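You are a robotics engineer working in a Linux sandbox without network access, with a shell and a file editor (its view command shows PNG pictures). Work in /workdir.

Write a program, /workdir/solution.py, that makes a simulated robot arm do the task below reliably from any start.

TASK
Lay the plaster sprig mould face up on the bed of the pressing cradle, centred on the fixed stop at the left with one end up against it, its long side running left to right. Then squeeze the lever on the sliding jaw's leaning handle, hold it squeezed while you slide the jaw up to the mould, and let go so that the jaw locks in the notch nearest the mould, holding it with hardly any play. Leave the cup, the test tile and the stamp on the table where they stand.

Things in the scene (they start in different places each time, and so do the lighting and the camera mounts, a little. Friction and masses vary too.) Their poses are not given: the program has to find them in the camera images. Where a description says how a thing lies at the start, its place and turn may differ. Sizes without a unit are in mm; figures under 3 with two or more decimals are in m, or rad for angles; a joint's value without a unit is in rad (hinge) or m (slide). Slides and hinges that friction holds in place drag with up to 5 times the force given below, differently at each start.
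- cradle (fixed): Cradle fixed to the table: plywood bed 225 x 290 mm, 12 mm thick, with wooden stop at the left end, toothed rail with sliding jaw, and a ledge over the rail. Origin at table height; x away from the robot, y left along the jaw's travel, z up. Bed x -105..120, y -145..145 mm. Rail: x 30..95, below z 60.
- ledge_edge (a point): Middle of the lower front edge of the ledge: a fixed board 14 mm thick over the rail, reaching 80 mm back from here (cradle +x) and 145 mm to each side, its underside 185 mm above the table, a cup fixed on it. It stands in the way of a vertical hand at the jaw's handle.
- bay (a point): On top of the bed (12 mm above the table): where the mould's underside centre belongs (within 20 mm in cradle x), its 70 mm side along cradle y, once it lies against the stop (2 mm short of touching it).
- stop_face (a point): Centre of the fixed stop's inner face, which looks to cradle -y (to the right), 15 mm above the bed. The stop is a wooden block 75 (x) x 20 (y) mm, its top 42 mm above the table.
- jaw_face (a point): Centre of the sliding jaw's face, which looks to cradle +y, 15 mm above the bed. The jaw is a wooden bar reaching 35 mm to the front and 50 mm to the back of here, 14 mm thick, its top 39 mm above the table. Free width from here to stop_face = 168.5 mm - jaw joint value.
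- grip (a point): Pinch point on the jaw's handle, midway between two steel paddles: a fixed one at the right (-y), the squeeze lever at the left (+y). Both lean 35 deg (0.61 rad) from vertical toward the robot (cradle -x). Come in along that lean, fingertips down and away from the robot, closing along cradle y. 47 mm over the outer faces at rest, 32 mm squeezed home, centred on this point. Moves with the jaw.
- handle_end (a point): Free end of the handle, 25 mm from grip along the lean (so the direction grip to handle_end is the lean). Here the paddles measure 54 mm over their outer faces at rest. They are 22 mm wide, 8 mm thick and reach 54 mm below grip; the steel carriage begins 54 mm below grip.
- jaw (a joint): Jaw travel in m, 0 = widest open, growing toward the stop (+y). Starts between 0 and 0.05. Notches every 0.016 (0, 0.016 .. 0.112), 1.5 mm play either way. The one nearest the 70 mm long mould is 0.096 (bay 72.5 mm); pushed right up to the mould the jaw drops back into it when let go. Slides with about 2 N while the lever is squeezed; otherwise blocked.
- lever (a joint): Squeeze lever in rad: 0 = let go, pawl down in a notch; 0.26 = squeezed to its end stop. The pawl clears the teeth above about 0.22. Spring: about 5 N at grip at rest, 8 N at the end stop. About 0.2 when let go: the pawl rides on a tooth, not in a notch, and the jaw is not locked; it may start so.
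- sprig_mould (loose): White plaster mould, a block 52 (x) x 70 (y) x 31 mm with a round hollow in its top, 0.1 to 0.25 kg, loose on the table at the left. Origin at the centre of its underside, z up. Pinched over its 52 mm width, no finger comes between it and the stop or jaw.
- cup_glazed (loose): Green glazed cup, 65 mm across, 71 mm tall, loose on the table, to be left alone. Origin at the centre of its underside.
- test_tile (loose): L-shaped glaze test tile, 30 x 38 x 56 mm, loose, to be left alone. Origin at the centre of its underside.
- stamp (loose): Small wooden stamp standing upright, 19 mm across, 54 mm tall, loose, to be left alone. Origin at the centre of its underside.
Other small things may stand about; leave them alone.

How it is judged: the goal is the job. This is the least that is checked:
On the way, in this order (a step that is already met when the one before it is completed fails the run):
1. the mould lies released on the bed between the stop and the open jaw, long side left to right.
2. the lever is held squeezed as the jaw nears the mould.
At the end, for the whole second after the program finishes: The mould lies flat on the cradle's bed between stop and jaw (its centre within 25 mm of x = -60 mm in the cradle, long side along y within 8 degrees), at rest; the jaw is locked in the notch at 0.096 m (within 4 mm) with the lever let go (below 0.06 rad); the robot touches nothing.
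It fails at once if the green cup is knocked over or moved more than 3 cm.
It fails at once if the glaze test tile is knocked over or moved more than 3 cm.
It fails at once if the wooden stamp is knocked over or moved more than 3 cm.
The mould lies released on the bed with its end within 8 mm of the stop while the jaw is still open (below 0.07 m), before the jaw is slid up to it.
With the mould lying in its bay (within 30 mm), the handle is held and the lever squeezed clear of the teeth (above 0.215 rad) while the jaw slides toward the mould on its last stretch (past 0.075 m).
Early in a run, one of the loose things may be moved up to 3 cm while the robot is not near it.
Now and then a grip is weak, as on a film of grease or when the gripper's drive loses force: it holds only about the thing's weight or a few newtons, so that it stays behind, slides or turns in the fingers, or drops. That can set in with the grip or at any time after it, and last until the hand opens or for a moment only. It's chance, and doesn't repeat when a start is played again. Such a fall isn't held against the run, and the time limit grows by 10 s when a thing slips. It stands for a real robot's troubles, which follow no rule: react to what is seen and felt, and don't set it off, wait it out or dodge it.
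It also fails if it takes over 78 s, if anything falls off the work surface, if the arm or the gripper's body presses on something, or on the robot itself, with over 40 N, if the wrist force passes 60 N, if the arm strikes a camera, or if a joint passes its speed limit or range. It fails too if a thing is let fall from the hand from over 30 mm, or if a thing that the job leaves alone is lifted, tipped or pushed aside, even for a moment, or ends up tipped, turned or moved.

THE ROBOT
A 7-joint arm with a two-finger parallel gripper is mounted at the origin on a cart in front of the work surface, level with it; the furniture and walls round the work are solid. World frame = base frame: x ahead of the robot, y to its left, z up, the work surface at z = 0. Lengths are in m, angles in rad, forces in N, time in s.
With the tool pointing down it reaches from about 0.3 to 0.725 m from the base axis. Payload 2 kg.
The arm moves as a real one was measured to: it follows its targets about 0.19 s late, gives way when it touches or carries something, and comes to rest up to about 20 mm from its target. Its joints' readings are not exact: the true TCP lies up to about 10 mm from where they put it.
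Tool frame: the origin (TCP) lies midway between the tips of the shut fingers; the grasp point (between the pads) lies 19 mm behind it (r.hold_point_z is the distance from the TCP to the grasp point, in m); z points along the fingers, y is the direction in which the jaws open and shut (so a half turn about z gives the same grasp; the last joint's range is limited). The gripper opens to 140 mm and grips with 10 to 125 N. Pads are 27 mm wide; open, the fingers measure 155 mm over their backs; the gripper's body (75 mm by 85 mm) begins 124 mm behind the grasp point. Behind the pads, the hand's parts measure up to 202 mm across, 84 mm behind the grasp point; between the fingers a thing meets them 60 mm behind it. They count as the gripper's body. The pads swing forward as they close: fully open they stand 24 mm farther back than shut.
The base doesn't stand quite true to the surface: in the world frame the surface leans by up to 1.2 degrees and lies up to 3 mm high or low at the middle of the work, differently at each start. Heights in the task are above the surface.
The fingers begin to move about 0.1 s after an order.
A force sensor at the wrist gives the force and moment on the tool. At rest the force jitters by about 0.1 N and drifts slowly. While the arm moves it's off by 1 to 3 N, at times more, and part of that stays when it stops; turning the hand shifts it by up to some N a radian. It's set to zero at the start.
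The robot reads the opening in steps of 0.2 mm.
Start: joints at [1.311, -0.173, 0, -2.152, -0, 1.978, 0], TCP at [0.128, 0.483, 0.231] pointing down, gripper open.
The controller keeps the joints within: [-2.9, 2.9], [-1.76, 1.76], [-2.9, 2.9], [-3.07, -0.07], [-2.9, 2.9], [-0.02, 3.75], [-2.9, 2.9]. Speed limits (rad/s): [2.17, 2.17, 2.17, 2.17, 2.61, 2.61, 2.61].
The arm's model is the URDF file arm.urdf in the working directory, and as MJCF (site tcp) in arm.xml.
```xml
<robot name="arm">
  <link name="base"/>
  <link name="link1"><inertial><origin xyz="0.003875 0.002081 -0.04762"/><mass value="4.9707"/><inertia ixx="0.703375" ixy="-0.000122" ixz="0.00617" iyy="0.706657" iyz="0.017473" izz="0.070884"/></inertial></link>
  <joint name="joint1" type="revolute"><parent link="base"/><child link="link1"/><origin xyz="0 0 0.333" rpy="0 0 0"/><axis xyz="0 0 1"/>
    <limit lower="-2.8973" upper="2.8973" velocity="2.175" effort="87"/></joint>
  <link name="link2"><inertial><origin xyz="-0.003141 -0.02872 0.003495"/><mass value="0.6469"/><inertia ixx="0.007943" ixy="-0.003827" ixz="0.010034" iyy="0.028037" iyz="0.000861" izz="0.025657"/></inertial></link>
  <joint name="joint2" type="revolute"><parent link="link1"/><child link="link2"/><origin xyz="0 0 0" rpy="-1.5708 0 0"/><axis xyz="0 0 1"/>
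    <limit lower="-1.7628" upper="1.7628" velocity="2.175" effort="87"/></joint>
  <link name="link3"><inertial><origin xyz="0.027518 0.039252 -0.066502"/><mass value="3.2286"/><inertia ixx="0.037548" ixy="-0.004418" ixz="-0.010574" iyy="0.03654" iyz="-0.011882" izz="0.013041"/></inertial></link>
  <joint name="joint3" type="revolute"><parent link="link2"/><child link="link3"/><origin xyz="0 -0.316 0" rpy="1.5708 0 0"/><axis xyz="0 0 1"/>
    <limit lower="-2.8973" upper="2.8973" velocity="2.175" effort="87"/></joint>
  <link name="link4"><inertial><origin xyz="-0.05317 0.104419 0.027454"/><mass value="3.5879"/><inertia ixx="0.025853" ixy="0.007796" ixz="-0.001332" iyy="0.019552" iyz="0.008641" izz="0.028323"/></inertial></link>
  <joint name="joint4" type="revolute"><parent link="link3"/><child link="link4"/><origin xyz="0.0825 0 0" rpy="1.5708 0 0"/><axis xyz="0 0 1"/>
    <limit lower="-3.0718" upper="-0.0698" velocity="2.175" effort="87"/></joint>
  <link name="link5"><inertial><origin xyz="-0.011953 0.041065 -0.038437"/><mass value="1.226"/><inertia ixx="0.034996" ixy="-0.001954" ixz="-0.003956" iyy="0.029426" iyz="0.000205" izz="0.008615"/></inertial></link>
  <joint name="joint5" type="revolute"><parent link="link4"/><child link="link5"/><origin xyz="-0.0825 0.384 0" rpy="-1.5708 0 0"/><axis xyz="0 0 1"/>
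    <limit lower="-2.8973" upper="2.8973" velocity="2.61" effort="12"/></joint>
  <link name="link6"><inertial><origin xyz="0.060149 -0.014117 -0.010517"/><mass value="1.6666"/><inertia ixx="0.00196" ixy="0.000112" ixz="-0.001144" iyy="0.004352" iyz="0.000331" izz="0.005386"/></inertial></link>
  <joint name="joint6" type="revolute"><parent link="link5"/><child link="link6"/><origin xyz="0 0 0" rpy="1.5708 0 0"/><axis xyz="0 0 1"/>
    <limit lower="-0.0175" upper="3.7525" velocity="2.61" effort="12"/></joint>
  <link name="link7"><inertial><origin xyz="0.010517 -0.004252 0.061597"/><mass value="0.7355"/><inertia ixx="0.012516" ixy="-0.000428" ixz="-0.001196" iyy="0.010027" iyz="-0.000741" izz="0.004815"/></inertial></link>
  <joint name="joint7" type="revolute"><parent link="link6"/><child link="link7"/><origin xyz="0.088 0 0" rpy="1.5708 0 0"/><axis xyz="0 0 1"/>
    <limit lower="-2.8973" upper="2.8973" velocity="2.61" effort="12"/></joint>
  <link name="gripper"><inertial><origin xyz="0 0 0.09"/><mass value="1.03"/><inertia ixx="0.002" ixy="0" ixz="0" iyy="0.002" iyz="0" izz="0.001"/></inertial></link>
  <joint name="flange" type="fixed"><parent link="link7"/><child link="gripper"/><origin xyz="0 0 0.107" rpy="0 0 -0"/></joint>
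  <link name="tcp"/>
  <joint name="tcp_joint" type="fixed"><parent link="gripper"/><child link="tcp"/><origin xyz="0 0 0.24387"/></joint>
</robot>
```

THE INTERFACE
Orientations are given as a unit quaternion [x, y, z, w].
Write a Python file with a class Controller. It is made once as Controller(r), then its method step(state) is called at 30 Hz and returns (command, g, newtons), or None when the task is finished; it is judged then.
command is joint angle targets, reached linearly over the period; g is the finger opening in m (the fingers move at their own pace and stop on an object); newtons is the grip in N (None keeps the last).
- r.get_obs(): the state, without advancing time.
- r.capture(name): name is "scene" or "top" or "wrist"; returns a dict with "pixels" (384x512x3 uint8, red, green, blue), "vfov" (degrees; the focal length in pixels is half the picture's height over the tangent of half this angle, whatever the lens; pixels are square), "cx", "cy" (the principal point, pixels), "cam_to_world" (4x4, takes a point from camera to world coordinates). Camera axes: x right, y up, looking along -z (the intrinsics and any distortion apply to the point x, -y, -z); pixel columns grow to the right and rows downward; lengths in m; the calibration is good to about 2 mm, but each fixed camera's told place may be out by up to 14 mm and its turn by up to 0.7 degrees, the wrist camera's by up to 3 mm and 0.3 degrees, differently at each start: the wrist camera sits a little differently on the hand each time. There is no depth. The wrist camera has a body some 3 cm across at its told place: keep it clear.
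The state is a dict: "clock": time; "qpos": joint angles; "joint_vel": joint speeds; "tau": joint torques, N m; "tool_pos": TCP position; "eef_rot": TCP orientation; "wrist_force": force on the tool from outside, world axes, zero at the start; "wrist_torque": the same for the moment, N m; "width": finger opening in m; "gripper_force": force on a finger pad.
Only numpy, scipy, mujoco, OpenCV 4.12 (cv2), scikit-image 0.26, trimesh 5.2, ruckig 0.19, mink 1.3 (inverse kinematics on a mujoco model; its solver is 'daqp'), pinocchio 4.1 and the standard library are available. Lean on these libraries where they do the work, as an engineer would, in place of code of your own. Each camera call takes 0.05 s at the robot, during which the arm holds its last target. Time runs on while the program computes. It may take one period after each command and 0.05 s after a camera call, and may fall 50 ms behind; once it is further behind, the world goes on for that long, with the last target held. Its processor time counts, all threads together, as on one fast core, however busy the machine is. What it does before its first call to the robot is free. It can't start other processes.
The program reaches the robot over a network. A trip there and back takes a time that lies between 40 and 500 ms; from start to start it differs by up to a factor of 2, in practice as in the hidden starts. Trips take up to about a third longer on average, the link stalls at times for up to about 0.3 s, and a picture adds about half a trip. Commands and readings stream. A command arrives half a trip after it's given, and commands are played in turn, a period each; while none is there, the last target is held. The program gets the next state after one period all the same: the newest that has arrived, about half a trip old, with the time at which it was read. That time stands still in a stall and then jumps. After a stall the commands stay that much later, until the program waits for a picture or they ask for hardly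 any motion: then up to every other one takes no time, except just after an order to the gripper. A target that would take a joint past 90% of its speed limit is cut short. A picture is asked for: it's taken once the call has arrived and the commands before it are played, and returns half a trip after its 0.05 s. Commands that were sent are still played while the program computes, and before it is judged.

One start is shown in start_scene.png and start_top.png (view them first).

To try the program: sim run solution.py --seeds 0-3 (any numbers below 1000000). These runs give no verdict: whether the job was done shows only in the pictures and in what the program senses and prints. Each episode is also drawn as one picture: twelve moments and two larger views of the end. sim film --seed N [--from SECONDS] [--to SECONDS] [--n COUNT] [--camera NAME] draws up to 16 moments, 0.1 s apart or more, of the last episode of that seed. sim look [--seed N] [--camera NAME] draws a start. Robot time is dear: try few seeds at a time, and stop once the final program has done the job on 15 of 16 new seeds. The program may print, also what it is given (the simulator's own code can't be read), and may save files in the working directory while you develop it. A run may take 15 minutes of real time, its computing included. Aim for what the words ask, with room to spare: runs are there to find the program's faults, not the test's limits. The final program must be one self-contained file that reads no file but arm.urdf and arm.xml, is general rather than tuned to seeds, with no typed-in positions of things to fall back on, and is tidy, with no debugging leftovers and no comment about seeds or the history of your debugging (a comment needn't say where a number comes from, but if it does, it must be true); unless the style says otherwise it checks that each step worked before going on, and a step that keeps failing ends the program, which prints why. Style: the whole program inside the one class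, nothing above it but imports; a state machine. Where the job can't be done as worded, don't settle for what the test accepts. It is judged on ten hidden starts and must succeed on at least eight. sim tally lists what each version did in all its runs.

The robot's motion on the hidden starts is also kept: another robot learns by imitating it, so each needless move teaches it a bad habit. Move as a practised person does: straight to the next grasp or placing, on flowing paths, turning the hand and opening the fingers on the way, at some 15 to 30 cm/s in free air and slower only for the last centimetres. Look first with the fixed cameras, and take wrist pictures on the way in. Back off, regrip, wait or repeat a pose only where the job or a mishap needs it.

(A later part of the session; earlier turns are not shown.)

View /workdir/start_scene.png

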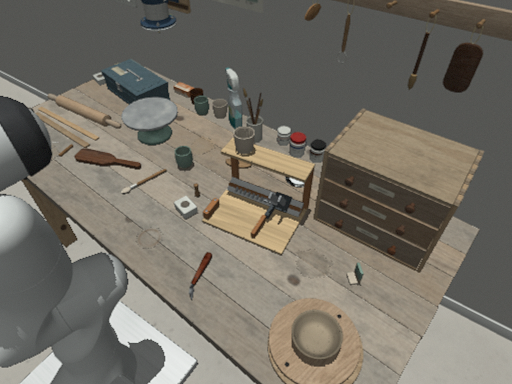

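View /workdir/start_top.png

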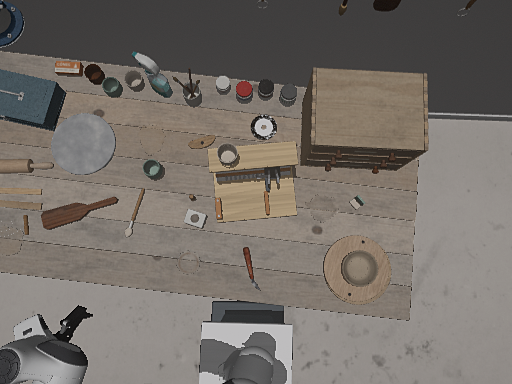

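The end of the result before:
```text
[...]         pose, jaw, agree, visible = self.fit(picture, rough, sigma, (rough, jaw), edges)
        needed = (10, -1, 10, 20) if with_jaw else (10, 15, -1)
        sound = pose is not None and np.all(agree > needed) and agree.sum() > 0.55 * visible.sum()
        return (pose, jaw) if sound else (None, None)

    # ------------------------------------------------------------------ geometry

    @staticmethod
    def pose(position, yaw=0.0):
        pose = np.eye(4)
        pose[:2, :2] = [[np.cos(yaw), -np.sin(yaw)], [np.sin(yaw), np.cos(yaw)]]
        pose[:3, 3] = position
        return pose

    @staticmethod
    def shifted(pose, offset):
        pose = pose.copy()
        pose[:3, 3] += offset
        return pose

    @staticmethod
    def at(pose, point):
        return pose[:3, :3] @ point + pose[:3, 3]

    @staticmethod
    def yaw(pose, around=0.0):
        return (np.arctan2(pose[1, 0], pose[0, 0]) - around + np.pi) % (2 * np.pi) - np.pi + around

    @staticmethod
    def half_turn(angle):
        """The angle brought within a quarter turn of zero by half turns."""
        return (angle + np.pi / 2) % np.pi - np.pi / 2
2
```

```bash
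cd /workdir && sed -n 1,330p solution.py
```

```bash
cd /workdir && sed -n 331,640p solution.py
```

```bash
cd /workdir && sed -n 641,900p solution.py
```

```text
import collections
import itertools
import types

import cv2
import mink
import mujoco
import numpy as np
from scipy.interpolate import BPoly
from scipy.optimize import least_squares
from scipy.spatial.transform import Rotation, Slerp


class Controller:
    """Lays the sprig mould against the cradle's stop and locks the jaw behind it.

    A state machine: every state is a generator method that yields once per control period
    and returns the name of the next state. Poses are 4x4 matrices; units are m, rad, N, s.
    """

    DT = 1 / 30
    MAX_VISITS = 6

    # Boxes as (low corner, high corner, edge radius), in the cradle's or the mould's frame.
    BED = ((-0.105, -0.145, 0.0), (0.120, 0.145, 0.012), 0.0015)
    STOP = ((-0.0945, 0.1263, 0.012), (-0.0195, 0.1463, 0.042), 0.0026)
    JAW_BAR = ((-0.095, -0.0562, 0.0155), (-0.010, -0.0422, 0.039), 0.0026)     # at jaw = 0
    RACK = ((0.044, -0.135, 0.0205), (0.060, 0.135, 0.0285), 0.0026)
    LEDGE = ((0.040, -0.145, 0.185), (0.120, 0.145, 0.199), 0.0015)
    LEDGE_CUP = ((0.045, 0.030, 0.199), (0.115, 0.120, 0.275), 0.0)
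    MOULD = ((-0.026, -0.035, 0.0), (0.026, 0.035, 0.0305), 0.004)
    HOLLOW_RADIUS = 0.0152
    BAY = np.array([-0.060, 0.0913, 0.012])     # mould's origin when it touches the stop
    GRIP = np.array([0.0215, -0.0785, 0.0995])  # pinch point at jaw = 0
    LEAN = 0.61
    JAW_AT_MOULD = 0.0985
    JAW_NOTCH = 0.096

    # The hand. Its bulk, as boxes in the tool frame: linkage, body and wrist, camera.
    HAND_BULK = (((-0.020, -0.068, -0.150), (0.020, 0.068, -0.080)),
                 ((-0.045, -0.045, -0.330), (0.045, 0.045, -0.143)),
                 ((-0.100, 0.003, -0.245), (-0.045, 0.039, -0.205)))
    TIP_HEIGHT = 0.009          # TCP above the mould's underside while it is held
    HOVER = 0.085               # how far short of the grasp the mould is measured
    CARRY_HEIGHT = 0.076        # mould's underside above the table; clears cup, stamp and stop
    OPEN_FOR_MOULD = 0.074
    OPEN_FOR_HANDLE = 0.084
    LEVER_SIDE = 0.008          # the open paddles' middle lies about this far left of the grip
    PAWL_CLEAR_WIDTH = 0.033
    FINGER_SPEED = 0.12
    GRIP_FORCE = 50.0
    MOULD_WEIGHT = 1.7
    BUMP_FORCE = 25.0
    JOINT_SPEED = 1.5
    ACCELERATION = 1.0

    # How the arm yields (joint springs plus a spring at the flange) and drags.
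    JOINT_STIFFNESS = np.diag([40.0, 30, 50, 25, 35, 25, 10])
    JOINT_DAMPING = np.diag([4.0, 6, 5, 5, 3, 2, 1])
    FLANGE_STIFFNESS = np.diag([400.0] * 3 + [15.0] * 3)
    FLANGE_DAMPING = np.diag([37.0] * 3 + [2.0] * 3)
    JOINT_FRICTION = np.array([1.2, 0.95, 1.05, 0.8, 0.72, 0.65, 0.5])
    EXTRA_WEIGHT = 3.2
    MAX_TRIM = np.array([2.5, 3, 2.5, 2.5, 1.2, 1.2, 0.6])
    # With the elbow upright the leaning grasp is singular, so it leans out to the left: a little
    # from the first move on, and farther for the handle.
    ELBOW_AT_MOULD = 0.40
    ELBOW_AT_HANDLE = 0.70

    def __init__(self, r):
        self.r = r
        cv2.setNumThreads(1)
        self.model = mujoco.MjModel.from_xml_path("arm.xml")
        self.data = mujoco.MjData(self.model)
        self.ik_state = mink.Configuration(self.model)
        self.ik_pose = mink.FrameTask("tcp", "site", position_cost=1.0, orientation_cost=0.3)
        self.ik_elbow = mink.FrameTask("link4", "body", position_cost=0.03, orientation_cost=0.0)
        self.ik_limits = [mink.ConfigurationLimit(self.model, min_distance_from_limits=0.06)]

        self.obs = None
        self.q = None                   # joint angles that the arm should be at
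        self.target = None              # the same as a pose of the TCP
        self.opening = 0.14             # wanted opening of the fingers
        self.fingers = 0.14             # ordered opening; closes at FINGER_SPEED
        self.push = np.zeros(3)         # force that the fingertips should exert
        self.trimming = True            # learn the tracking error (not while in contact)
        self.trim = np.zeros(7)
        self.drag = np.zeros(7)
        self.lag = 10.0                 # periods from a command to its reading
        self.sent = collections.deque(maxlen=36)
        self.felt = collections.deque(maxlen=90)

        self.cradle = None
        self.mould = None
        self.grasp = None               # where the hand took the mould
        self.in_hand = None             # the mould's pose in the tool frame
        self.jaw = None

        self.visits = collections.Counter()
        self.state, self.state_before = "survey", None
        self.activity = self.survey()

    # ------------------------------------------------------------------ state machine

    def step(self, state):
        self.obs = state
        if self.q is None:
            self.q = np.array(state["qpos"])
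            self.target = self.hand()
            self.sent.extend([(self.q, self.trim)] * self.sent.maxlen)
        fresh = not self.felt or state["clock"] > self.felt[-1]["clock"]
        if fresh:
            self.felt.append(state)
        while self.activity is not None:
            try:
                next(self.activity)
                self.fingers = max(self.opening, self.fingers - self.FINGER_SPEED * self.DT)
                return self.servo(fresh), self.fingers, self.GRIP_FORCE
            except StopIteration as finished:
                self.enter(finished.value)
        return None

    def enter(self, state):
        self.visits[state] += 1
        if self.visits[state] > self.MAX_VISITS:
            state = self.give_up(f"the step '{state}' keeps failing")
        self.state, self.state_before = state, self.state
        self.activity = None if state in ("done", "failed") else getattr(self, state)()

    def report(self, text):
        print(f"{self.obs['clock']:5.1f} s  {self.state}: {text}")

    def give_up(self, why):
        self.report(f"giving up, {why}")
        return "failed"

    # ------------------------------------------------------------------ states

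    def survey(self):
        """Find cradle and mould with a fixed camera."""
        for camera in ("top", "scene"):
            picture = self.look(camera)
            self.cradle = self.spot_cradle(picture)
            if self.cradle is not None:
                on_the_left = self.at(self.cradle, (-0.11, 0.32, 0.0))
                self.mould = self.spot_mould(picture, on_the_left, 0.25)
                if self.mould is not None:
                    return "reach_mould"
        self.report("cradle or mould not seen")
        yield
        return "survey"

    def reach_mould(self):
        """Go above the mould and measure it with the wrist camera."""
        grasp = self.mould_grasp(self.pose(self.mould[:3, 3], self.yaw(self.mould)))
        if grasp is None:
            return self.give_up("the mould lies out of reach under the ledge")
        above = grasp @ self.pose((0, 0, -self.HOVER))
        start, end = self.target[:3, 3], above[:3, 3]
        arch = np.array([-0.03, 0, 0.05]) * min(np.linalg.norm(end - start) / 0.15, 1.0)
        via = [((start + end) / 2 + arch, 0.5)]
        if start[2] < end[2] - 0.02:
            via.insert(0, (self.at(self.target, (0, 0, start[2] - end[2])), 0.0))
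        if not (yield from self.move(above, via, self.OPEN_FOR_MOULD)):
            return "search_mould"
        seen = self.measure_mould(self.look("wrist"))
        if seen is None:
            self.report("the mould is not where it was expected")
            return "search_mould"
        if self.visits["reach_mould"] == 1:
            # Most of the difference is the fixed camera's error, which the cradle shares.
            error = np.append(seen[:2, 3] - self.mould[:2, 3], 0.0)
            self.cradle = self.shifted(self.cradle, error * 0.03 / max(np.linalg.norm(error), 0.035))
        self.mould = seen
        return "lower_hand"

    def search_mould(self):
        """Look for a mould that got away: from higher up, then with the fixed cameras."""
        high = self.shifted(self.target, (-0.05, 0, 0.20 - self.target[2, 3]))
        yield from self.move(high, opening=self.OPEN_FOR_MOULD)
        for camera in ("wrist", "top", "scene"):
            seen = self.spot_mould(self.look(camera), self.mould[:3, 3], 0.16, least=0.55)
            if seen is not None:
                self.mould = seen
                return "reach_mould"
        return self.give_up("no mould lying face up is to be seen")

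    def lower_hand(self):
        """Come down with a finger on either long side of the mould."""
        grasp = self.grasp = self.mould_grasp(self.mould)
        if grasp is None:
            return self.give_up("the mould lies out of reach under the ledge")
        via = [(self.at(grasp, (0, 0, -back)), 1.0) for back in (0.06, 0.025)]
        if (yield from self.move(grasp, via, speed=0.16)) and (yield from self.arrive(0.006)):
            return "pinch_mould"
        self.report("the fingers cannot get down beside the mould")
        return "reach_mould"

    def pinch_mould(self):
        """Pinch the mould over its width."""
        self.trimming = False
        self.opening = 0.0
        yield from self.fingers_shut()
        self.trimming = True
        on_mould = abs(self.obs["width"] - 0.051) < 0.004
        if on_mould and self.obs["gripper_force"] > 0.4 * self.GRIP_FORCE:
            self.in_hand = self.squared_by_pads(np.linalg.inv(self.hand()) @ self.mould)
            return "carry_mould"
        self.report(f"no firm grip ({self.grip_reading()})")
        yield from self.open_fingers(self.OPEN_FOR_MOULD, 0.066)
        return "pinch_mould" if on_mould else "reach_mould"

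    def carry_mould(self):
        """Carry the mould to just short of the stop, and measure both in one picture."""
        short = 0.203 + 0.02 * (self.state_before == "carry_mould")
        view = self.hand_for_mould_at((self.BAY[0], short, self.CARRY_HEIGHT))
        lifted = self.at(self.target, (0, 0, self.target[2, 3] - view[2, 3]))
        self.push = np.array([0, 0, self.MOULD_WEIGHT])
        clear = yield from self.move(view, [(lifted, 0.0), (lifted, 0.3)], proceed=self.holds_mould)
        if not clear:
            return "set_down" if self.holds_mould() else "lost_mould"
        picture = self.look("wrist")
        held = self.fit_held_mould(picture)
        if held is None or not self.holds_mould():
            return "set_down" if self.holds_mould() else "lost_mould"
        self.in_hand = np.linalg.inv(picture.hand) @ held
        cradle = self.spot_cradle(picture, self.cradle, held)
        cradle = cradle if cradle is None else self.fit_cradle(picture, cradle, held)[0]
        if cradle is None:
            self.report("the stop is not clearly seen")
            return "carry_mould"
        self.cradle = cradle
        return "place_mould"

    def place_mould(self):
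        """Pass over the stop, touch it from the right and slide down it on to the bed."""
        goal = self.hand_for_mould_at(self.BAY)
        right, up = -self.cradle[:3, 1], self.cradle[:3, 2]
        high = self.CARRY_HEIGHT - self.BAY[2]
        via = [(goal[:3, 3] + gap * right + height * up, 1.0)
               for gap, height in ((0.025, high), (0.02, 0.05), (0.019, 0.018), (-0.007, 0.012))]
        beyond = self.shifted(goal, -0.007 * right - 0.004 * up)    # the soft arm gives way
        if (yield from self.move(beyond, via, speed=0.22, proceed=self.holds_mould)):
            self.trimming = False
            yield from self.lean_on(-2.5 * right, 0.2)
            yield from self.wait(self.lag * self.DT)
            yield from self.wait_until(lambda: self.at_rest(0.12), 1.0)
        self.trimming = True
        if not self.holds_mould():
            return "lost_mould"
        too_high = (self.obs["tool_pos"] - goal[:3, 3]) @ up
        if too_high > 0.02:
            self.report(f"the mould has stopped {too_high * 1000:.0f} mm above the bed")
            return "carry_mould"
        return "release_mould"

    def release_mould(self):
        self.mould = self.hand() @ self.in_hand
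        self.push, self.trimming = np.zeros(3), False
        opened = yield from self.open_fingers(self.OPEN_FOR_MOULD, 0.053)
        self.trimming = True
        return "reach_handle" if opened else "release_mould"

    def lost_mould(self):
        """The fingers are empty: look below where they last held the mould."""
        self.report(f"the mould slipped out ({self.grip_reading()})")
        last = next((s for s in reversed(self.felt) if self.holds_mould(s)), self.obs)
        fallen = self.hand(last) @ self.in_hand
        self.mould = self.pose(self.on_surface(fallen[:3, 3]), self.yaw(fallen))
        self.push, self.opening = np.zeros(3), self.OPEN_FOR_MOULD
        yield
        return "reach_mould"

    def set_down(self):
        """The mould has shifted too far in the fingers: put it back and take it afresh."""
        self.report("the mould does not sit well in the fingers")
        over = self.at(self.grasp, (0, 0, -self.CARRY_HEIGHT))
        via = [(over, 1.0), (over, 1.0), (self.at(self.grasp, (0, 0, -0.02)), 1.0)]
        self.trimming = False
        yield from self.move(self.grasp, via, speed=0.15, proceed=self.holds_mould)
        self.trimming = True
        if not self.holds_mould():
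            return "lost_mould"
        self.push = np.zeros(3)
        yield from self.open_fingers(self.OPEN_FOR_MOULD, 0.053)
        return "reach_mould"

    def reach_handle(self):
        """Rise from the mould and swing round to face the handle."""
        start = self.target[:3, 3]
        via = [(start + (0, 0, 0.08), 0.0), (start + (0, 0, 0.15) - 0.04 * self.cradle[:3, 0], 0.45)]
        if (yield from self.move(self.handle_grasp(0.05, back=0.12), via, self.OPEN_FOR_HANDLE, 0.3)):
            return "inspect"
        return self.give_up("the hand bumped into something on its way to the handle")

    def inspect(self):
        """One picture from in front of the handle tells how far the job has come."""
        picture = self.look("wrist")
        mould = self.spot_mould(picture, self.at(self.cradle, self.BAY), 0.03)
        cradle, jaw = self.fit_cradle(picture, self.cradle, mould, with_jaw=True)
        if cradle is None:
            self.report("the jaw is not clearly seen")
            yield from self.move(self.target @ self.pose((0, 0, -0.015)))
            return "inspect"
        self.cradle, self.jaw = cradle, jaw
        mould = mould if mould is None else self.fit_mould_on_bed(picture, mould)
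        if mould is None:
            self.report("the mould does not lie flat in its bay")
            return self.give_up("the jaw is shut") if self.visits["slide_jaw"] else "reach_mould"
        self.mould = mould
        local = np.linalg.inv(cradle) @ mould
        off, gap = local[0, 3] - np.mean(self.STOP[:2], axis=0)[0], self.BAY[1] - local[1, 3]
        skew = np.degrees(self.half_turn(self.yaw(local)))
        riding = self.lever_riding(picture)
        self.report(f"mould {off * 1000:+.1f} mm off centre, {gap * 1000:.1f} mm from the stop, "
                    f"{skew:+.1f} deg askew; jaw at {jaw * 1000:.1f} mm, "
                    f"pawl {'on a tooth' if riding else 'in a notch'}")
        if not self.visits["slide_jaw"]:
            laid_well = abs(off) < 0.012 and gap < 0.005 and abs(skew) < 6
            return "take_handle" if laid_well else "reach_mould"
        if riding or abs(jaw - self.JAW_NOTCH) > 0.005:
            self.report("the jaw is not locked in the notch nearest the mould")
            return "take_handle"
        if abs(off) > 0.02 or abs(skew) > 6:
            return self.give_up("the mould has shifted under the jaw")
        self.report("mould clamped")
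        return "done"

    def take_handle(self):
        """Come in along the lean, one finger on either side of the paddles."""
```

```text
        middle = self.jaw + self.LEVER_SIDE
        via = [(self.handle_grasp(middle, back)[:3, 3], 1.0) for back in (0.075, 0.03)]
        clear = yield from self.move(self.handle_grasp(middle), via, speed=0.20)
        if clear and (yield from self.arrive(0.006)):
            return "squeeze"
        self.report("the way to the handle is blocked")
        return "back_off"

    def squeeze(self):
        """Squeeze the lever home, the hand following it toward the fixed paddle."""
        self.trimming = False
        self.opening = 0.0
        yield from self.wait(0.1)
        yield from self.move(self.handle_grasp(self.jaw))
        yield from self.fingers_shut()
        if self.lever_squeezed():
            return "slide_jaw"
        if self.obs["width"] < 0.026:
            self.report("the fingers missed the handle")
            yield from self.open_fingers(self.OPEN_FOR_HANDLE, 0.06)
            return "back_off"
        return "ease_grip"

    def ease_grip(self):
        """The lever is not held home: open the hand where the jaw now stands and squeeze anew."""
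        self.report(f"the lever is not held home ({self.grip_reading()})")
        self.push, self.opening = np.zeros(3), self.OPEN_FOR_HANDLE
        parted = max(self.obs["width"] - 0.030, 0.0) / 2
        self.jaw = self.travel_past(self.handle_grasp(0.0)) - parted
        yield from self.move(self.handle_grasp(self.jaw + self.LEVER_SIDE), speed=0.15)
        yield from self.open_fingers(self.OPEN_FOR_HANDLE, 0.07)
        return "squeeze"

    def slide_jaw(self):
        """Slide the jaw up to the mould, pushing harder until it stands against it."""
        goal = self.handle_grasp(self.JAW_AT_MOULD)
        left = self.cradle[:3, 1]
        self.push = 3.0 * left
        if not (yield from self.move(goal, self.straight_to(goal), speed=0.11,
                                     proceed=self.lever_squeezed)):
            return "slide_jaw" if self.lever_squeezed() else "ease_grip"
        for force in np.arange(3.0, 22.0, 11.0 * self.DT):
            if not self.lever_squeezed():
                return "ease_grip"
            if force > 11.0 and self.travel_past(goal) > -0.007 and self.at_rest(0.2):
                return "let_go"
            self.push = force * left
            yield
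        self.report(f"the jaw stands {-self.travel_past(goal) * 1000:.0f} mm short of the mould")
        return "let_go"

    def let_go(self):
        """Ease the push and open the hand, so that the pawl drops."""
        yield from self.lean_on(2.5 * self.cradle[:3, 1], 0.2)
        self.opening = self.OPEN_FOR_HANDLE
        yield from self.lean_on(np.zeros(3), 0.3)
        self.jaw = self.JAW_NOTCH
        opened = yield from self.open_fingers(self.OPEN_FOR_HANDLE, 0.045)
        return "back_off" if opened else "let_go"

    def back_off(self):
        """Withdraw from the handle along its lean."""
        self.trimming = True
        middle = self.jaw + self.LEVER_SIDE
        via = [(self.handle_grasp(middle, back)[:3, 3], 0.5) for back in (0.025, 0.06)]
        yield from self.move(self.handle_grasp(middle, back=0.09), via, speed=0.20)
        return "inspect"

    # ------------------------------------------------------------------ grasps

    def mould_grasp(self, mould):
        """Hand across the mould's width, turned the way that it will be at the stop.

        It leans toward the robot if the ledge is in the way; None if that does not help.
        """
        wanted = self.yaw(self.cradle) + np.pi / 2
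        yaw = wanted + self.half_turn(self.yaw(mould) + np.pi / 2 - wanted)
        if yaw - np.arctan2(mould[1, 3], mould[0, 3]) > 2.3:    # beyond the last joint's range
            yaw -= np.pi
        square = self.pose((0, 0, self.TIP_HEIGHT), yaw - self.yaw(mould)) @ np.diag([1, -1, -1, 1])
        for lean in (0.0, 0.08, 0.16, 0.24):
            grasp = mould @ square
            grasp[:3, :3] = Rotation.from_rotvec(-lean * self.cradle[:3, 1]).as_matrix() @ grasp[:3, :3]
            if self.ledge_clearance(grasp) > 0.008:
                return grasp
        return None

    def ledge_clearance(self, grasp):
        """Least distance between ledge and hand on the hand's way in to `grasp`."""
        bulk = np.vstack([np.mgrid[a[0]:b[0]:5j, a[1]:b[1]:9j, a[2] - self.HOVER:b[2]:16j].reshape(3, -1).T
                          for a, b in self.HAND_BULK])
        local = np.linalg.inv(self.cradle) @ grasp
        points = bulk @ local[:3, :3].T + local[:3, 3]
        return min(np.linalg.norm(points - np.clip(points, low, high), axis=1).min()
                   for low, high, _ in (self.LEDGE, self.LEDGE_CUP))

    def squared_by_pads(self, in_hand):
        """The closing pads centre the mould between them and turn its sides parallel to theirs."""
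        centre = self.pose((0, 0, self.MOULD[1][2] / 2))
        in_hand = in_hand @ centre
        turn, _ = Rotation.align_vectors([0, np.sign(in_hand[1, 0]), 0], in_hand[:3, 0])
        in_hand[:3, :3] = turn.as_matrix() @ in_hand[:3, :3]
        in_hand[1, 3] = 0.0
        return in_hand @ np.linalg.inv(centre)

    def hand_for_mould_at(self, position):
        """Hand pose that lays the held mould squarely at `position` in the cradle's frame."""
        end_for_end = 0.0 if self.in_hand[0, 1] > 0 else np.pi
        return self.cradle @ self.pose(position, end_for_end) @ np.linalg.inv(self.in_hand)

    def on_surface(self, point):
        """The point on the bed or the table below `point`."""
        x, y, _ = self.at(np.linalg.inv(self.cradle), point)
        low, high, _ = self.BED
        on_bed = low[0] < x < high[0] and low[1] < y < high[1]
        return self.at(self.cradle, (x, y, high[2] if on_bed else 0.0))

    def handle_grasp(self, jaw, back=0.0):
        """Hand leaning like the handle with the pads at the pinch point, or `back` before it."""
        local = self.pose(self.GRIP + (0, jaw, 0))
        local[:3, :3] = Rotation.from_euler("xy", [np.pi, -self.LEAN]).as_matrix()
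        return self.cradle @ local @ self.pose((0, 0, self.r.hold_point_z - back))

    # ------------------------------------------------------------------ feeling

    def hand(self, state=None):
        state = state or self.obs
        pose = self.pose(state["tool_pos"])
        pose[:3, :3] = Rotation.from_quat(state["eef_rot"]).as_matrix()
        return pose

    def load(self):
        """Size of the force at the wrist, without its brief spikes."""
        return np.median([np.linalg.norm(s["wrist_force"]) for s in list(self.felt)[-3:]])

    def holds_mould(self, state=None):
        state = state or self.obs
        return 0.047 < state["width"] < 0.058 and state["gripper_force"] > 2.0

    def lever_squeezed(self):
        return 0.026 < self.obs["width"] < self.PAWL_CLEAR_WIDTH

    def grip_reading(self):
        return f"{self.obs['width'] * 1000:.1f} mm, {self.obs['gripper_force']:.0f} N"

    def travel_past(self, pose):
        """How far the hand is beyond `pose` in the jaw's direction."""
        return (self.obs["tool_pos"] - pose[:3, 3]) @ self.cradle[:3, 1]

    def spread(self, key, seconds):
        """Range of a reading over the last `seconds`."""
        since = self.obs["clock"] - seconds
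        values = [s[key] for s in self.felt if s["clock"] >= since]
        return np.linalg.norm(np.ptp(values, axis=0)) if len(values) > 2 else np.inf

    def at_rest(self, seconds):
        return self.spread("tool_pos", seconds) < 0.001

    # ------------------------------------------------------------------ moving

    def wait(self, seconds):
        for _ in range(round(seconds / self.DT)):
            yield

    def wait_until(self, condition, seconds):
        for _ in range(round(seconds / self.DT)):
            if condition():
                return True
            yield
        return condition()

    def arrive(self, tolerance):
        return (yield from self.wait_until(
            lambda: np.linalg.norm(self.obs["tool_pos"] - self.target[:3, 3]) < tolerance, 2.0))

    def lean_on(self, force, seconds):
        for self.push in np.linspace(self.push, force, round(seconds / self.DT)):
            yield

    def fingers_shut(self):
        """Wait until the closing fingers have stopped."""
        yield from self.wait_until(
            lambda: self.obs["width"] < 0.065 and self.spread("width", 0.12) < 0.0005, 2.0)

    def open_fingers(self, width, enough):
        self.opening = width
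        return (yield from self.wait_until(lambda: self.obs["width"] > enough, 1.5))

    def move(self, goal, via=(), opening=None, speed=0.33, proceed=None):
        """Flow to `goal` on a Bezier curve in joint space.

        `via` lists the curve's inner control points as (position, share of the hand's turn).
        Brakes and returns False if the hand bumps into something or `proceed()` turns false.
        """
        q_goal = self.solve_posture(goal)
        turning = Slerp([0, 1], Rotation.from_matrix([self.target[:3, :3], goal[:3, :3]]))
        controls = [self.q]
        for position, share in via:
            pose = self.pose(position)
            pose[:3, :3] = turning(share).as_matrix()
            controls.append(self.solve_ik(pose, self.q + share * (q_goal - self.q)))
        curve = BPoly(np.array(controls + [q_goal])[:, None], [0, 1])

        phases = np.linspace(0, 1, 40)
        joints = curve(self.minimum_jerk(phases))
        tips = np.array([self.forward(q)[:3, 3] for q in joints])
        velocity = np.gradient(tips, phases, axis=0)
        acceleration = np.gradient(velocity, phases, axis=0)
        duration = max(np.linalg.norm(velocity, axis=1).max() / speed,
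                       np.sqrt(np.linalg.norm(acceleration, axis=1).max() / self.ACCELERATION),
                       np.abs(np.gradient(joints, phases, axis=0)).max() / self.JOINT_SPEED, 0.5)

        bump, first_opening = max(self.BUMP_FORCE, self.load() + 10), self.opening
        phase, pace, going = 0.0, 1.0, True
        while phase < 1 and pace > 0:
            going = going and self.load() < bump and (proceed is None or proceed())
            pace = pace if going else max(pace - 0.15, 0.0)
            phase = min(phase + pace * self.DT / duration, 1.0)
            self.q = curve(self.minimum_jerk(phase))
            self.target = self.forward(self.q)
            if opening is not None:
                self.opening = np.interp(phase, (0.3, 0.7), (first_opening, opening))
            yield
        return going

    def straight_to(self, goal):
        """Control points that keep the fingertips on the straight line to `goal`."""
        start = self.target[:3, 3]
        return [(start + share * (goal[:3, 3] - start), share) for share in (0.25, 0.5, 0.75)]

    @staticmethod
    def minimum_jerk(phase):
        return phase ** 3 * (10 - 15 * phase + 6 * phase ** 2)

    def forward(self, q):
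        self.data.qpos[:] = q
        mujoco.mj_kinematics(self.model, self.data)
        tcp = self.data.site("tcp")
        pose = self.pose(tcp.xpos)
        pose[:3, :3] = tcp.xmat.reshape(3, 3)
        return pose

    def solve_ik(self, pose, seed, extra=(), steps=5):
        self.ik_state.update(seed)
        self.ik_pose.set_target(mink.SE3.from_matrix(pose))
        for _ in range(steps):
            change = mink.solve_ik(self.ik_state, [self.ik_pose, *extra], 1.0, "daqp",
                                   damping=2e-5, limits=self.ik_limits)
            self.ik_state.integrate_inplace(change, 0.3 / max(0.3, np.abs(change).max()))
        return self.ik_state.q

    def solve_posture(self, pose):
        """Joint angles for `pose`, the elbow leaning out the more, the more the hand leans."""
        bearing = np.arctan2(pose[1, 3], pose[0, 3])
        at_handle = self.ELBOW_AT_HANDLE + 0.6 * (bearing - self.yaw(self.cradle))
        elbow = np.interp(np.arccos(min(-pose[2, 2], 1.0)), (0.3, self.LEAN - 0.05),
                          (self.ELBOW_AT_MOULD, at_handle))
        lean = (0, 0.32 * np.sin(elbow), 0.32 * np.cos(elbow))
        shoulder = self.pose(self.model.body("link1").pos, bearing)
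        self.ik_elbow.set_target(mink.SE3.from_translation(self.at(shoulder, lean)))
        wrist = bearing - self.yaw(pose, around=1.0) - elbow
        seed = np.array([bearing + 1.3, elbow, -1.3, -2.4, 1.4 * elbow, 2.4, wrist])
        return self.solve_ik(pose, self.solve_ik(pose, seed, [self.ik_elbow], steps=12), steps=2)

    def servo(self, fresh):
        """Joint targets that lead the soft arm by just enough to make it follow `self.q`."""
        model, data = self.model, self.data
        velocity = (self.q - self.sent[0][0]) / self.DT
        acceleration = (velocity - (self.sent[0][0] - self.sent[1][0]) / self.DT) / self.DT
        data.qpos[:] = self.q
        mujoco.mj_forward(model, data)
        flange, tip, inertial = np.zeros((6, 7)), np.zeros((3, 7)), np.zeros(7)
        mujoco.mj_jacBody(model, data, flange[:3], flange[3:], model.body("gripper").id)
        mujoco.mj_jacSite(model, data, tip, None, model.site("tcp").id)
        mujoco.mj_mulM(model, data, inertial, np.clip(acceleration, -4, 4))
        stiffness = self.JOINT_STIFFNESS + flange.T @ self.FLANGE_STIFFNESS @ flange
        damping = self.JOINT_DAMPING + flange.T @ self.FLANGE_DAMPING @ flange

        if fresh:
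            self.learn_trim(stiffness)
        self.drag = np.clip(self.drag + np.clip(velocity * self.DT / 0.001, -0.4, 0.4), -1, 1)
        torque = (inertial + damping @ velocity + self.JOINT_FRICTION * self.drag + self.trim
                  + self.EXTRA_WEIGHT * flange[2] + self.push @ tip)
        self.sent.appendleft((self.q, self.trim))
        low, high = model.jnt_range.T
        return np.clip(self.q + np.linalg.solve(stiffness, torque), low + 0.02, high - 0.02)

    def learn_trim(self, stiffness):
        """Compare the delayed reading with the command that it answers and trim the rest away."""
        past = np.array([q for q, _ in self.sent])
        errors = past - self.obs["qpos"]
        window = np.arange(2, min(int(self.lag) + 4, len(past) - 1))
        distance = np.linalg.norm(errors[window], axis=1) + 1e-6 * np.abs(window - self.lag)
        age = window[np.argmin(distance)]
        rate = np.linalg.norm(past[age] - past[age + 1]) / self.DT
        if rate > 0.25:
            self.lag += 0.2 * (age - self.lag)
        if self.trimming and self.load() < 10:
            needed = self.sent[age][1] + stiffness @ errors[age]
            gain = 2.5 * self.DT / (1 + (rate / 0.3) ** 2)
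            fading = 2.0 * self.DT * min(rate, 1.0)
            self.trim = np.clip(self.trim + gain * (needed - self.trim) - fading * self.trim,
                                -self.MAX_TRIM, self.MAX_TRIM)

    # ------------------------------------------------------------------ seeing

    def look(self, camera):
        """A picture with colour maps that shadows hardly change, zero for the table's colour."""
        shot = self.r.capture(camera)
        self.obs = self.r.get_obs()
```

```text
        self.sent.extendleft([self.sent[0]] * self.sent.maxlen)
        rgb = shot["pixels"].astype(np.float32)
        smooth = cv2.GaussianBlur(rgb, (0, 0), 0.9 if camera == "wrist" else 0.5)
        log = np.log(smooth + 4)
        dark = (smooth[..., 0] + smooth[..., 1] + smooth[..., 2] < 54).astype(np.uint8)
        hidden = cv2.dilate(dark, np.ones((5, 5), np.uint8)) > 0
        red, yellow = log[..., 0] - log[..., 1], log[..., 1] - log[..., 2]
        sample = ~hidden[::4, ::4]
        red -= np.percentile(red[::4, ::4][sample], 40)
        yellow -= np.percentile(yellow[::4, ::4][sample], 35)
        focal = rgb.shape[0] / 2 / np.tan(np.radians(shot["vfov"]) / 2)
        lens = np.array([[focal, 0, shot["cx"]], [0, focal, shot["cy"]], [0, 0, 1]])
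        matrix = lens @ np.diag([1, -1, -1]) @ np.linalg.inv(shot["cam_to_world"])[:3]
        maps = {"red": red, "yellow": yellow, "pale": -red - yellow, "bright": log[..., 2]}
        return types.SimpleNamespace(camera=camera, rgb=rgb, maps=maps, hidden=hidden,
                                     matrix=matrix, focal=focal, eye=shot["cam_to_world"][:3, 3],
                                     hand=self.hand())

    @staticmethod
    def project(picture, pose, points):
        matrix = picture.matrix @ pose
        pixels = points @ matrix[:, :3].T + matrix[:, 3]
        return pixels[:, :2] / pixels[:, 2:]

    @staticmethod
    def sample(image, pixels):
        return cv2.remap(image, pixels.astype(np.float32), None, cv2.INTER_LINEAR)

    def outline(self, picture, pose, part):
        """Corners of a box's outline in the picture, in order: (3D points, pixels)."""
        corners = np.array(list(itertools.product(*zip(part[0], part[1]))))
        pixels = self.project(picture, pose, corners)
        order = cv2.convexHull(pixels.astype(np.float32), returnPoints=False).ravel()
        return corners[order], pixels[order]

    def covered(self, picture, things):
        """Mask of what the fingers and the (pose, part) pairs in `things` hide."""
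        mask = picture.hidden.astype(np.uint8)
        for pose, part in things:
            polygon = [np.round(self.outline(picture, pose, part)[1]).astype(np.int32)]
            cv2.fillPoly(mask, polygon, 1)
            cv2.polylines(mask, polygon, True, 1, 5)
        return mask

    def match(self, picture, layers, centre, reach, yaws, cell, barred=None):
        """Best place and turn for a set of templates, each laid on its own level plane.

        A layer is (image, height, half size, template as a function of x and y);
        `barred(x, y)` rules places out.
        """
        shifts = round(reach / cell)
        scores = np.zeros((len(yaws), 2 * shifts + 1, 2 * shifts + 1), np.float32)
        for image, height, half_size, template in layers:
            half = round(half_size / cell)
            corner = centre[:2] - (half + shifts) * cell
            plane = np.array([[cell, 0, corner[0]], [0, cell, corner[1]],
                              [0, 0, centre[2] + height], [0, 0, 1]])
            flat = cv2.warpPerspective(image, picture.matrix @ plane, (2 * (half + shifts) + 1,) * 2,
                                       flags=cv2.INTER_LINEAR | cv2.WARP_INVERSE_MAP)
            y, x = np.mgrid[-half:half + 1, -half:half + 1] * cell
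            for score, yaw in zip(scores, yaws):
                c, s = np.cos(yaw), np.sin(yaw)
                weights = template(c * x + s * y, c * y - s * x).astype(np.float32)
                score += cv2.matchTemplate(flat, weights, cv2.TM_CCORR) / len(layers)
        if barred is not None:
            y, x = np.mgrid[-shifts:shifts + 1, -shifts:shifts + 1] * cell
            scores[:, barred(centre[0] + x, centre[1] + y)] = -1
        best, row, column = np.unravel_index(np.argmax(scores), scores.shape)
        offset = np.array([column - shifts, row - shifts, 0]) * cell
        return self.pose(centre + offset, yaws[best]), scores[best, row, column]

    @staticmethod
    def contrast(low, high, rim, hole=0.0):
        """Template for the mean inside a rectangle less the mean in a rim (and a hole)."""
        def template(x, y):
            out = np.maximum.reduce([low[0] - x, x - high[0], low[1] - y, y - high[1]])
            centre = np.hypot(x, y) < hole
            inside, around = (out <= 0) & ~centre, (out > 0) & (out < rim)
            weights = inside / inside.sum() - around / around.sum()
            return weights if not hole else (weights + inside / inside.sum() - centre / centre.sum()) / 2
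        return template

    def spot_cradle(self, picture, near=None, mould=None):
        """Rough pose of the cradle, anywhere in reach or `near` an earlier estimate."""
        seen = 1 - self.covered(picture, [] if mould is None else [(mould, self.MOULD)])
        yellow = np.tanh((picture.maps["yellow"] - 0.09) / 0.05) * seen
        red = np.tanh((picture.maps["red"] - 0.17) / 0.07) * seen
        open_bed = (self.RACK[0][0], self.BED[1][1])
        layers = [(yellow, self.BED[1][2], 0.21, self.contrast(self.BED[0], open_bed, 0.02)),
                  (red, self.STOP[1][2], 0.19, self.contrast(*self.STOP[:2], 0.012))]
        if near is None:
            layers.append((yellow, self.LEDGE[1][2], 0.22, self.contrast(*self.LEDGE[:2], 0.02)))
            pose, score = self.match(picture, layers, np.array([0.55, 0.0, 0.0]), 0.24,
                                     np.radians(np.arange(-24, 25, 4)), 0.006)
            pose, score = self.match(picture, layers, pose[:3, 3], 0.012,
                                     self.yaw(pose) + np.radians(np.arange(-3, 4)), 0.003)
        else:
            pose, score = self.match(picture, layers, near[:3, 3], 0.045,
                                     self.yaw(near) + np.radians([-2, 0, 2]), 0.003)
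        return pose if score > 0.4 else None

    def spot_mould(self, picture, centre, reach, least=0.35):
        """Rough pose of a mould lying face up within `reach` of `centre`."""
        pale = np.tanh(picture.maps["pale"] / 0.15)
        bright = picture.maps["bright"] - np.median(picture.maps["bright"][::4, ::4])
        likeness = (pale + np.clip(bright, 0, 0.5)) * ~picture.hidden
        template = self.contrast(*self.MOULD[:2], 0.014, self.HOLLOW_RADIUS)
        layers = [(likeness, self.MOULD[1][2], 0.06, template)]

        def at_the_back(x, y):
            """Where the rail, the ledge and what stands on it or behind it would be mistaken."""
            x, y = np.tensordot(np.linalg.inv(self.cradle)[:2, [0, 1, 3]], [x, y, np.ones_like(x)], 1)
            return x > np.where(y < 0.21, 0.02, 0.14)

        pose, _ = self.match(picture, layers, centre, reach, np.radians(np.arange(0, 180, 12)), 0.003,
                             at_the_back)
        pose, score = self.match(picture, layers, pose[:3, 3], 0.006,
                                 self.yaw(pose) + np.radians(np.arange(-9, 10, 3)), 0.002, at_the_back)
        return pose if score > least else None

    def edge_points(self, picture, pose, part, spacing):
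        """Points along the outline of a box with rounded edges, and their normals in the picture."""
        low, high, radius = part
        core = (np.add(low, radius), np.subtract(high, radius))
        corners, pixels = self.outline(picture, pose, core)
        eye = self.at(np.linalg.inv(pose), picture.eye)
        points, normals = [], []
        for a, b, pa, pb in zip(corners, np.roll(corners, -1, 0), pixels, np.roll(pixels, -1, 0)):
            length = np.linalg.norm(b - a)
            along = np.arange(0.002, length - 0.001, spacing)
            if np.linalg.norm(pb - pa) > 0.45 * length * picture.focal / np.linalg.norm(a - eye):
                outward = np.cross(b - a, a - eye)
                outward *= np.sign(outward @ (a - np.mean(core, axis=0))) / np.linalg.norm(outward)
                normal = np.array([pb[1] - pa[1], pa[0] - pb[0]])
                normal *= np.sign(normal @ (pa - pixels.mean(axis=0))) / np.linalg.norm(normal)
                points.append(a + np.outer(along / length, b - a) + radius * outward)
                normals.append(np.tile(normal, (len(along), 1)))
        return np.vstack(points), np.vstack(normals)

    def find_edges(self, picture, pixels, normals, colour, mask, span):
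        """Search along each normal for the place where `colour` falls off.

        Returns the pixels found, which of them are sound, and how many could be looked at.
        """
        offsets = np.arange(-span - 2, span + 2.01, 0.5)
        rays = pixels[:, None] + offsets[:, None] * normals[:, None]
        profile = self.sample(picture.maps[colour], rays)
        free = self.sample((1 - mask).astype(np.float32), rays) > 0.99
        fall = np.where(free[:, :-8] & free[:, 8:], profile[:, :-8] - profile[:, 8:], 0)
        best = np.argmax(fall, axis=1)
        visible = free[:, len(offsets) // 2 - 4] & free[:, len(offsets) // 2 + 4]
        sound = visible & (fall.max(axis=1) > (0.025 if colour == "pale" else 0.07))
        found = pixels + offsets[4 + best, None] * normals

        # Blur pulls a colour edge to its darker side: move it to where the two colours mix evenly.
        steps = np.arange(-2.75, 2.8, 0.5)
        colours = self.sample(picture.rgb, found[:, None] + steps[:, None] * normals[:, None])
        change = colours[:, 0] - colours[:, -1]
        inner = np.einsum("nkc,nc->nk", colours - colours[:, -1:], change)
        share = np.clip(inner / (np.sum(change ** 2, axis=1, keepdims=True) + 1e-6), 0, 1).mean(axis=1)
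        shift = np.where(np.linalg.norm(change, axis=1) > 20, (share - 0.5) * 6, 0)
        return found + shift[:, None] * normals, sound, visible.sum()

    def fit(self, picture, prior, sigma, start, edges):
        """Adjust a pose (and the jaw's travel) until the model's edges lie on the picture's.

        `sigma` weighs the departure from `prior`: x, y, z, three turns, jaw. `edges(pose, jaw)`
        lists (points, normals, colour, mask, moves with the jaw). Returns the pose, the jaw and,
        for each entry of that list, the number of points that agree and that could be seen.
        """
        def pose_of(x):
            step = self.pose(x[:3])
            step[:3, :3] = Rotation.from_rotvec(x[3:6]).as_matrix()
            return prior @ step

        def misfit(x):
            moved = points + np.outer(sliding, (0, x[6], 0))
            return np.sum((self.project(picture, pose_of(x), moved) - found) * normals, axis=1)

        def cost(change, scatter):
            return np.r_[np.arcsinh(misfit(x + change) / scatter) * scatter / 2.5, (x + change) / sigma]

        first = np.linalg.inv(prior) @ start[0]
        x = np.r_[first[:3, 3], Rotation.from_matrix(first[:3, :3]).as_rotvec(), start[1]]
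        for span in (9, 4, 2):
            rows, visible = [], []
            for i, (p, n, colour, mask, slides) in enumerate(edges(pose_of(x), x[6])):
                pixels = self.project(picture, pose_of(x), p)
                hits, sound, count = self.find_edges(picture, pixels, n, colour, mask, span)
                table = np.c_[p - slides * np.array([0, x[6], 0]), n, hits, np.tile((slides, i), (len(p), 1))]
                rows.append(table[sound])
                visible.append(count)
            points, normals, found, sliding, owner = np.split(np.vstack(rows), [3, 5, 7, 8], axis=1)
            if len(points) < 12:
                return None, None, None, None
            x = x + least_squares(cost, np.zeros(7), x_scale=0.01, method="lm", ftol=1e-3,
                                  args=(0.2 * span,)).x
        agree = np.bincount(owner[np.abs(misfit(x)) < 1.5, 0].astype(int), minlength=len(visible))
        return pose_of(x), x[6], agree, np.array(visible)

    def mould_edges(self, picture):
        mask = self.covered(picture, [])
        angles = np.linspace(0, 2 * np.pi, 24, endpoint=False)
        circle = np.c_[np.cos(angles), np.sin(angles), 0 * angles] * self.HOLLOW_RADIUS
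        circle[:, 2] = self.MOULD[1][2]

        def edges(pose, jaw):
            rim = self.project(picture, pose, circle)
            inward = rim.mean(axis=0) - rim
            inward /= np.linalg.norm(inward, axis=1, keepdims=True)
            return [(*self.edge_points(picture, pose, self.MOULD, 0.003), "pale", mask, False),
                    (circle, inward, "pale", mask, False)]
        return edges

    def fit_mould(self, picture, prior, sigma, start=None):
        """The mould's exact pose (None if the edges disagree) and the share of them that agree."""
        pose, _, agree, visible = self.fit(picture, prior, np.append(sigma, 1.0),
                                           (prior if start is None else start, 0.0),
                                           self.mould_edges(picture))
        if pose is None or np.any(agree <= np.maximum(0.5 * visible, (12, 6))):
            return None, 0.0
        return pose, agree.sum() / visible.sum()

    def measure_mould(self, picture):
        """Pose of the mould near its last known place; after a fall it may lie propped up."""
        rough = self.spot_mould(picture, self.mould[:3, 3], 0.07)
        if rough is None:
            return None
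        rough[:3, 3] = self.on_surface(rough[:3, 3])
        flat, share = self.fit_mould(picture, rough, [0.05, 0.05, 0.007, 0.012, 0.012, 0.5])
        if self.in_hand is None or share > 0.9:
            return flat
        fits = [(flat, share + 0.05)]
        for tilt in ((0.25, 0), (-0.25, 0), (0.55, 0), (-0.55, 0), (0, 0.3), (0, -0.3)):
            about_top = self.pose((0, 0, self.MOULD[1][2] + 0.03 * np.abs(tilt).max()))
            about_top[:3, :3] = Rotation.from_euler("xy", tilt).as_matrix()
            propped = rough @ about_top @ self.pose((0, 0, -self.MOULD[1][2]))
            fits.append(self.fit_mould(picture, propped, [0.05, 0.05, 0.01, 0.2, 0.2, 0.5]))
        return max(fits, key=lambda fit: fit[1])[0]

    def fit_mould_on_bed(self, picture, rough):
        local = np.linalg.inv(self.cradle) @ rough
        prior = self.cradle @ self.pose((*local[:2, 3], self.BAY[2]), self.yaw(local))
        return self.fit_mould(picture, prior, [0.05, 0.05, 0.001, 0.005, 0.005, 0.5])[0]

    def fit_held_mould(self, picture):
        """Pose of the mould in the fingers, where it may have slid or turned about their axis."""
        expected = picture.hand @ self.in_hand
        sigma = [0.004, 0.02, 0.012, 0.1, 0.01, 0.04]
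        fits = [self.fit_mould(picture, expected, sigma)]
        if fits[0][1] < 0.8:
            for sunk, pitch in ((0.012, 0.0), (0.006, 0.3), (0.006, -0.3)):
                start = self.pose((0, 0, -sunk))
                start[:3, :3] = Rotation.from_euler("x", pitch).as_matrix()
                fits.append(self.fit_mould(picture, expected @ start, sigma))
        return max(fits, key=lambda fit: fit[1])[0]

    def lever_riding(self, picture):
        """Whether the lever's end stands where it does while the pawl rides on a tooth."""
        end = self.handle_grasp(self.jaw, back=self.r.hold_point_z + 0.025)
```

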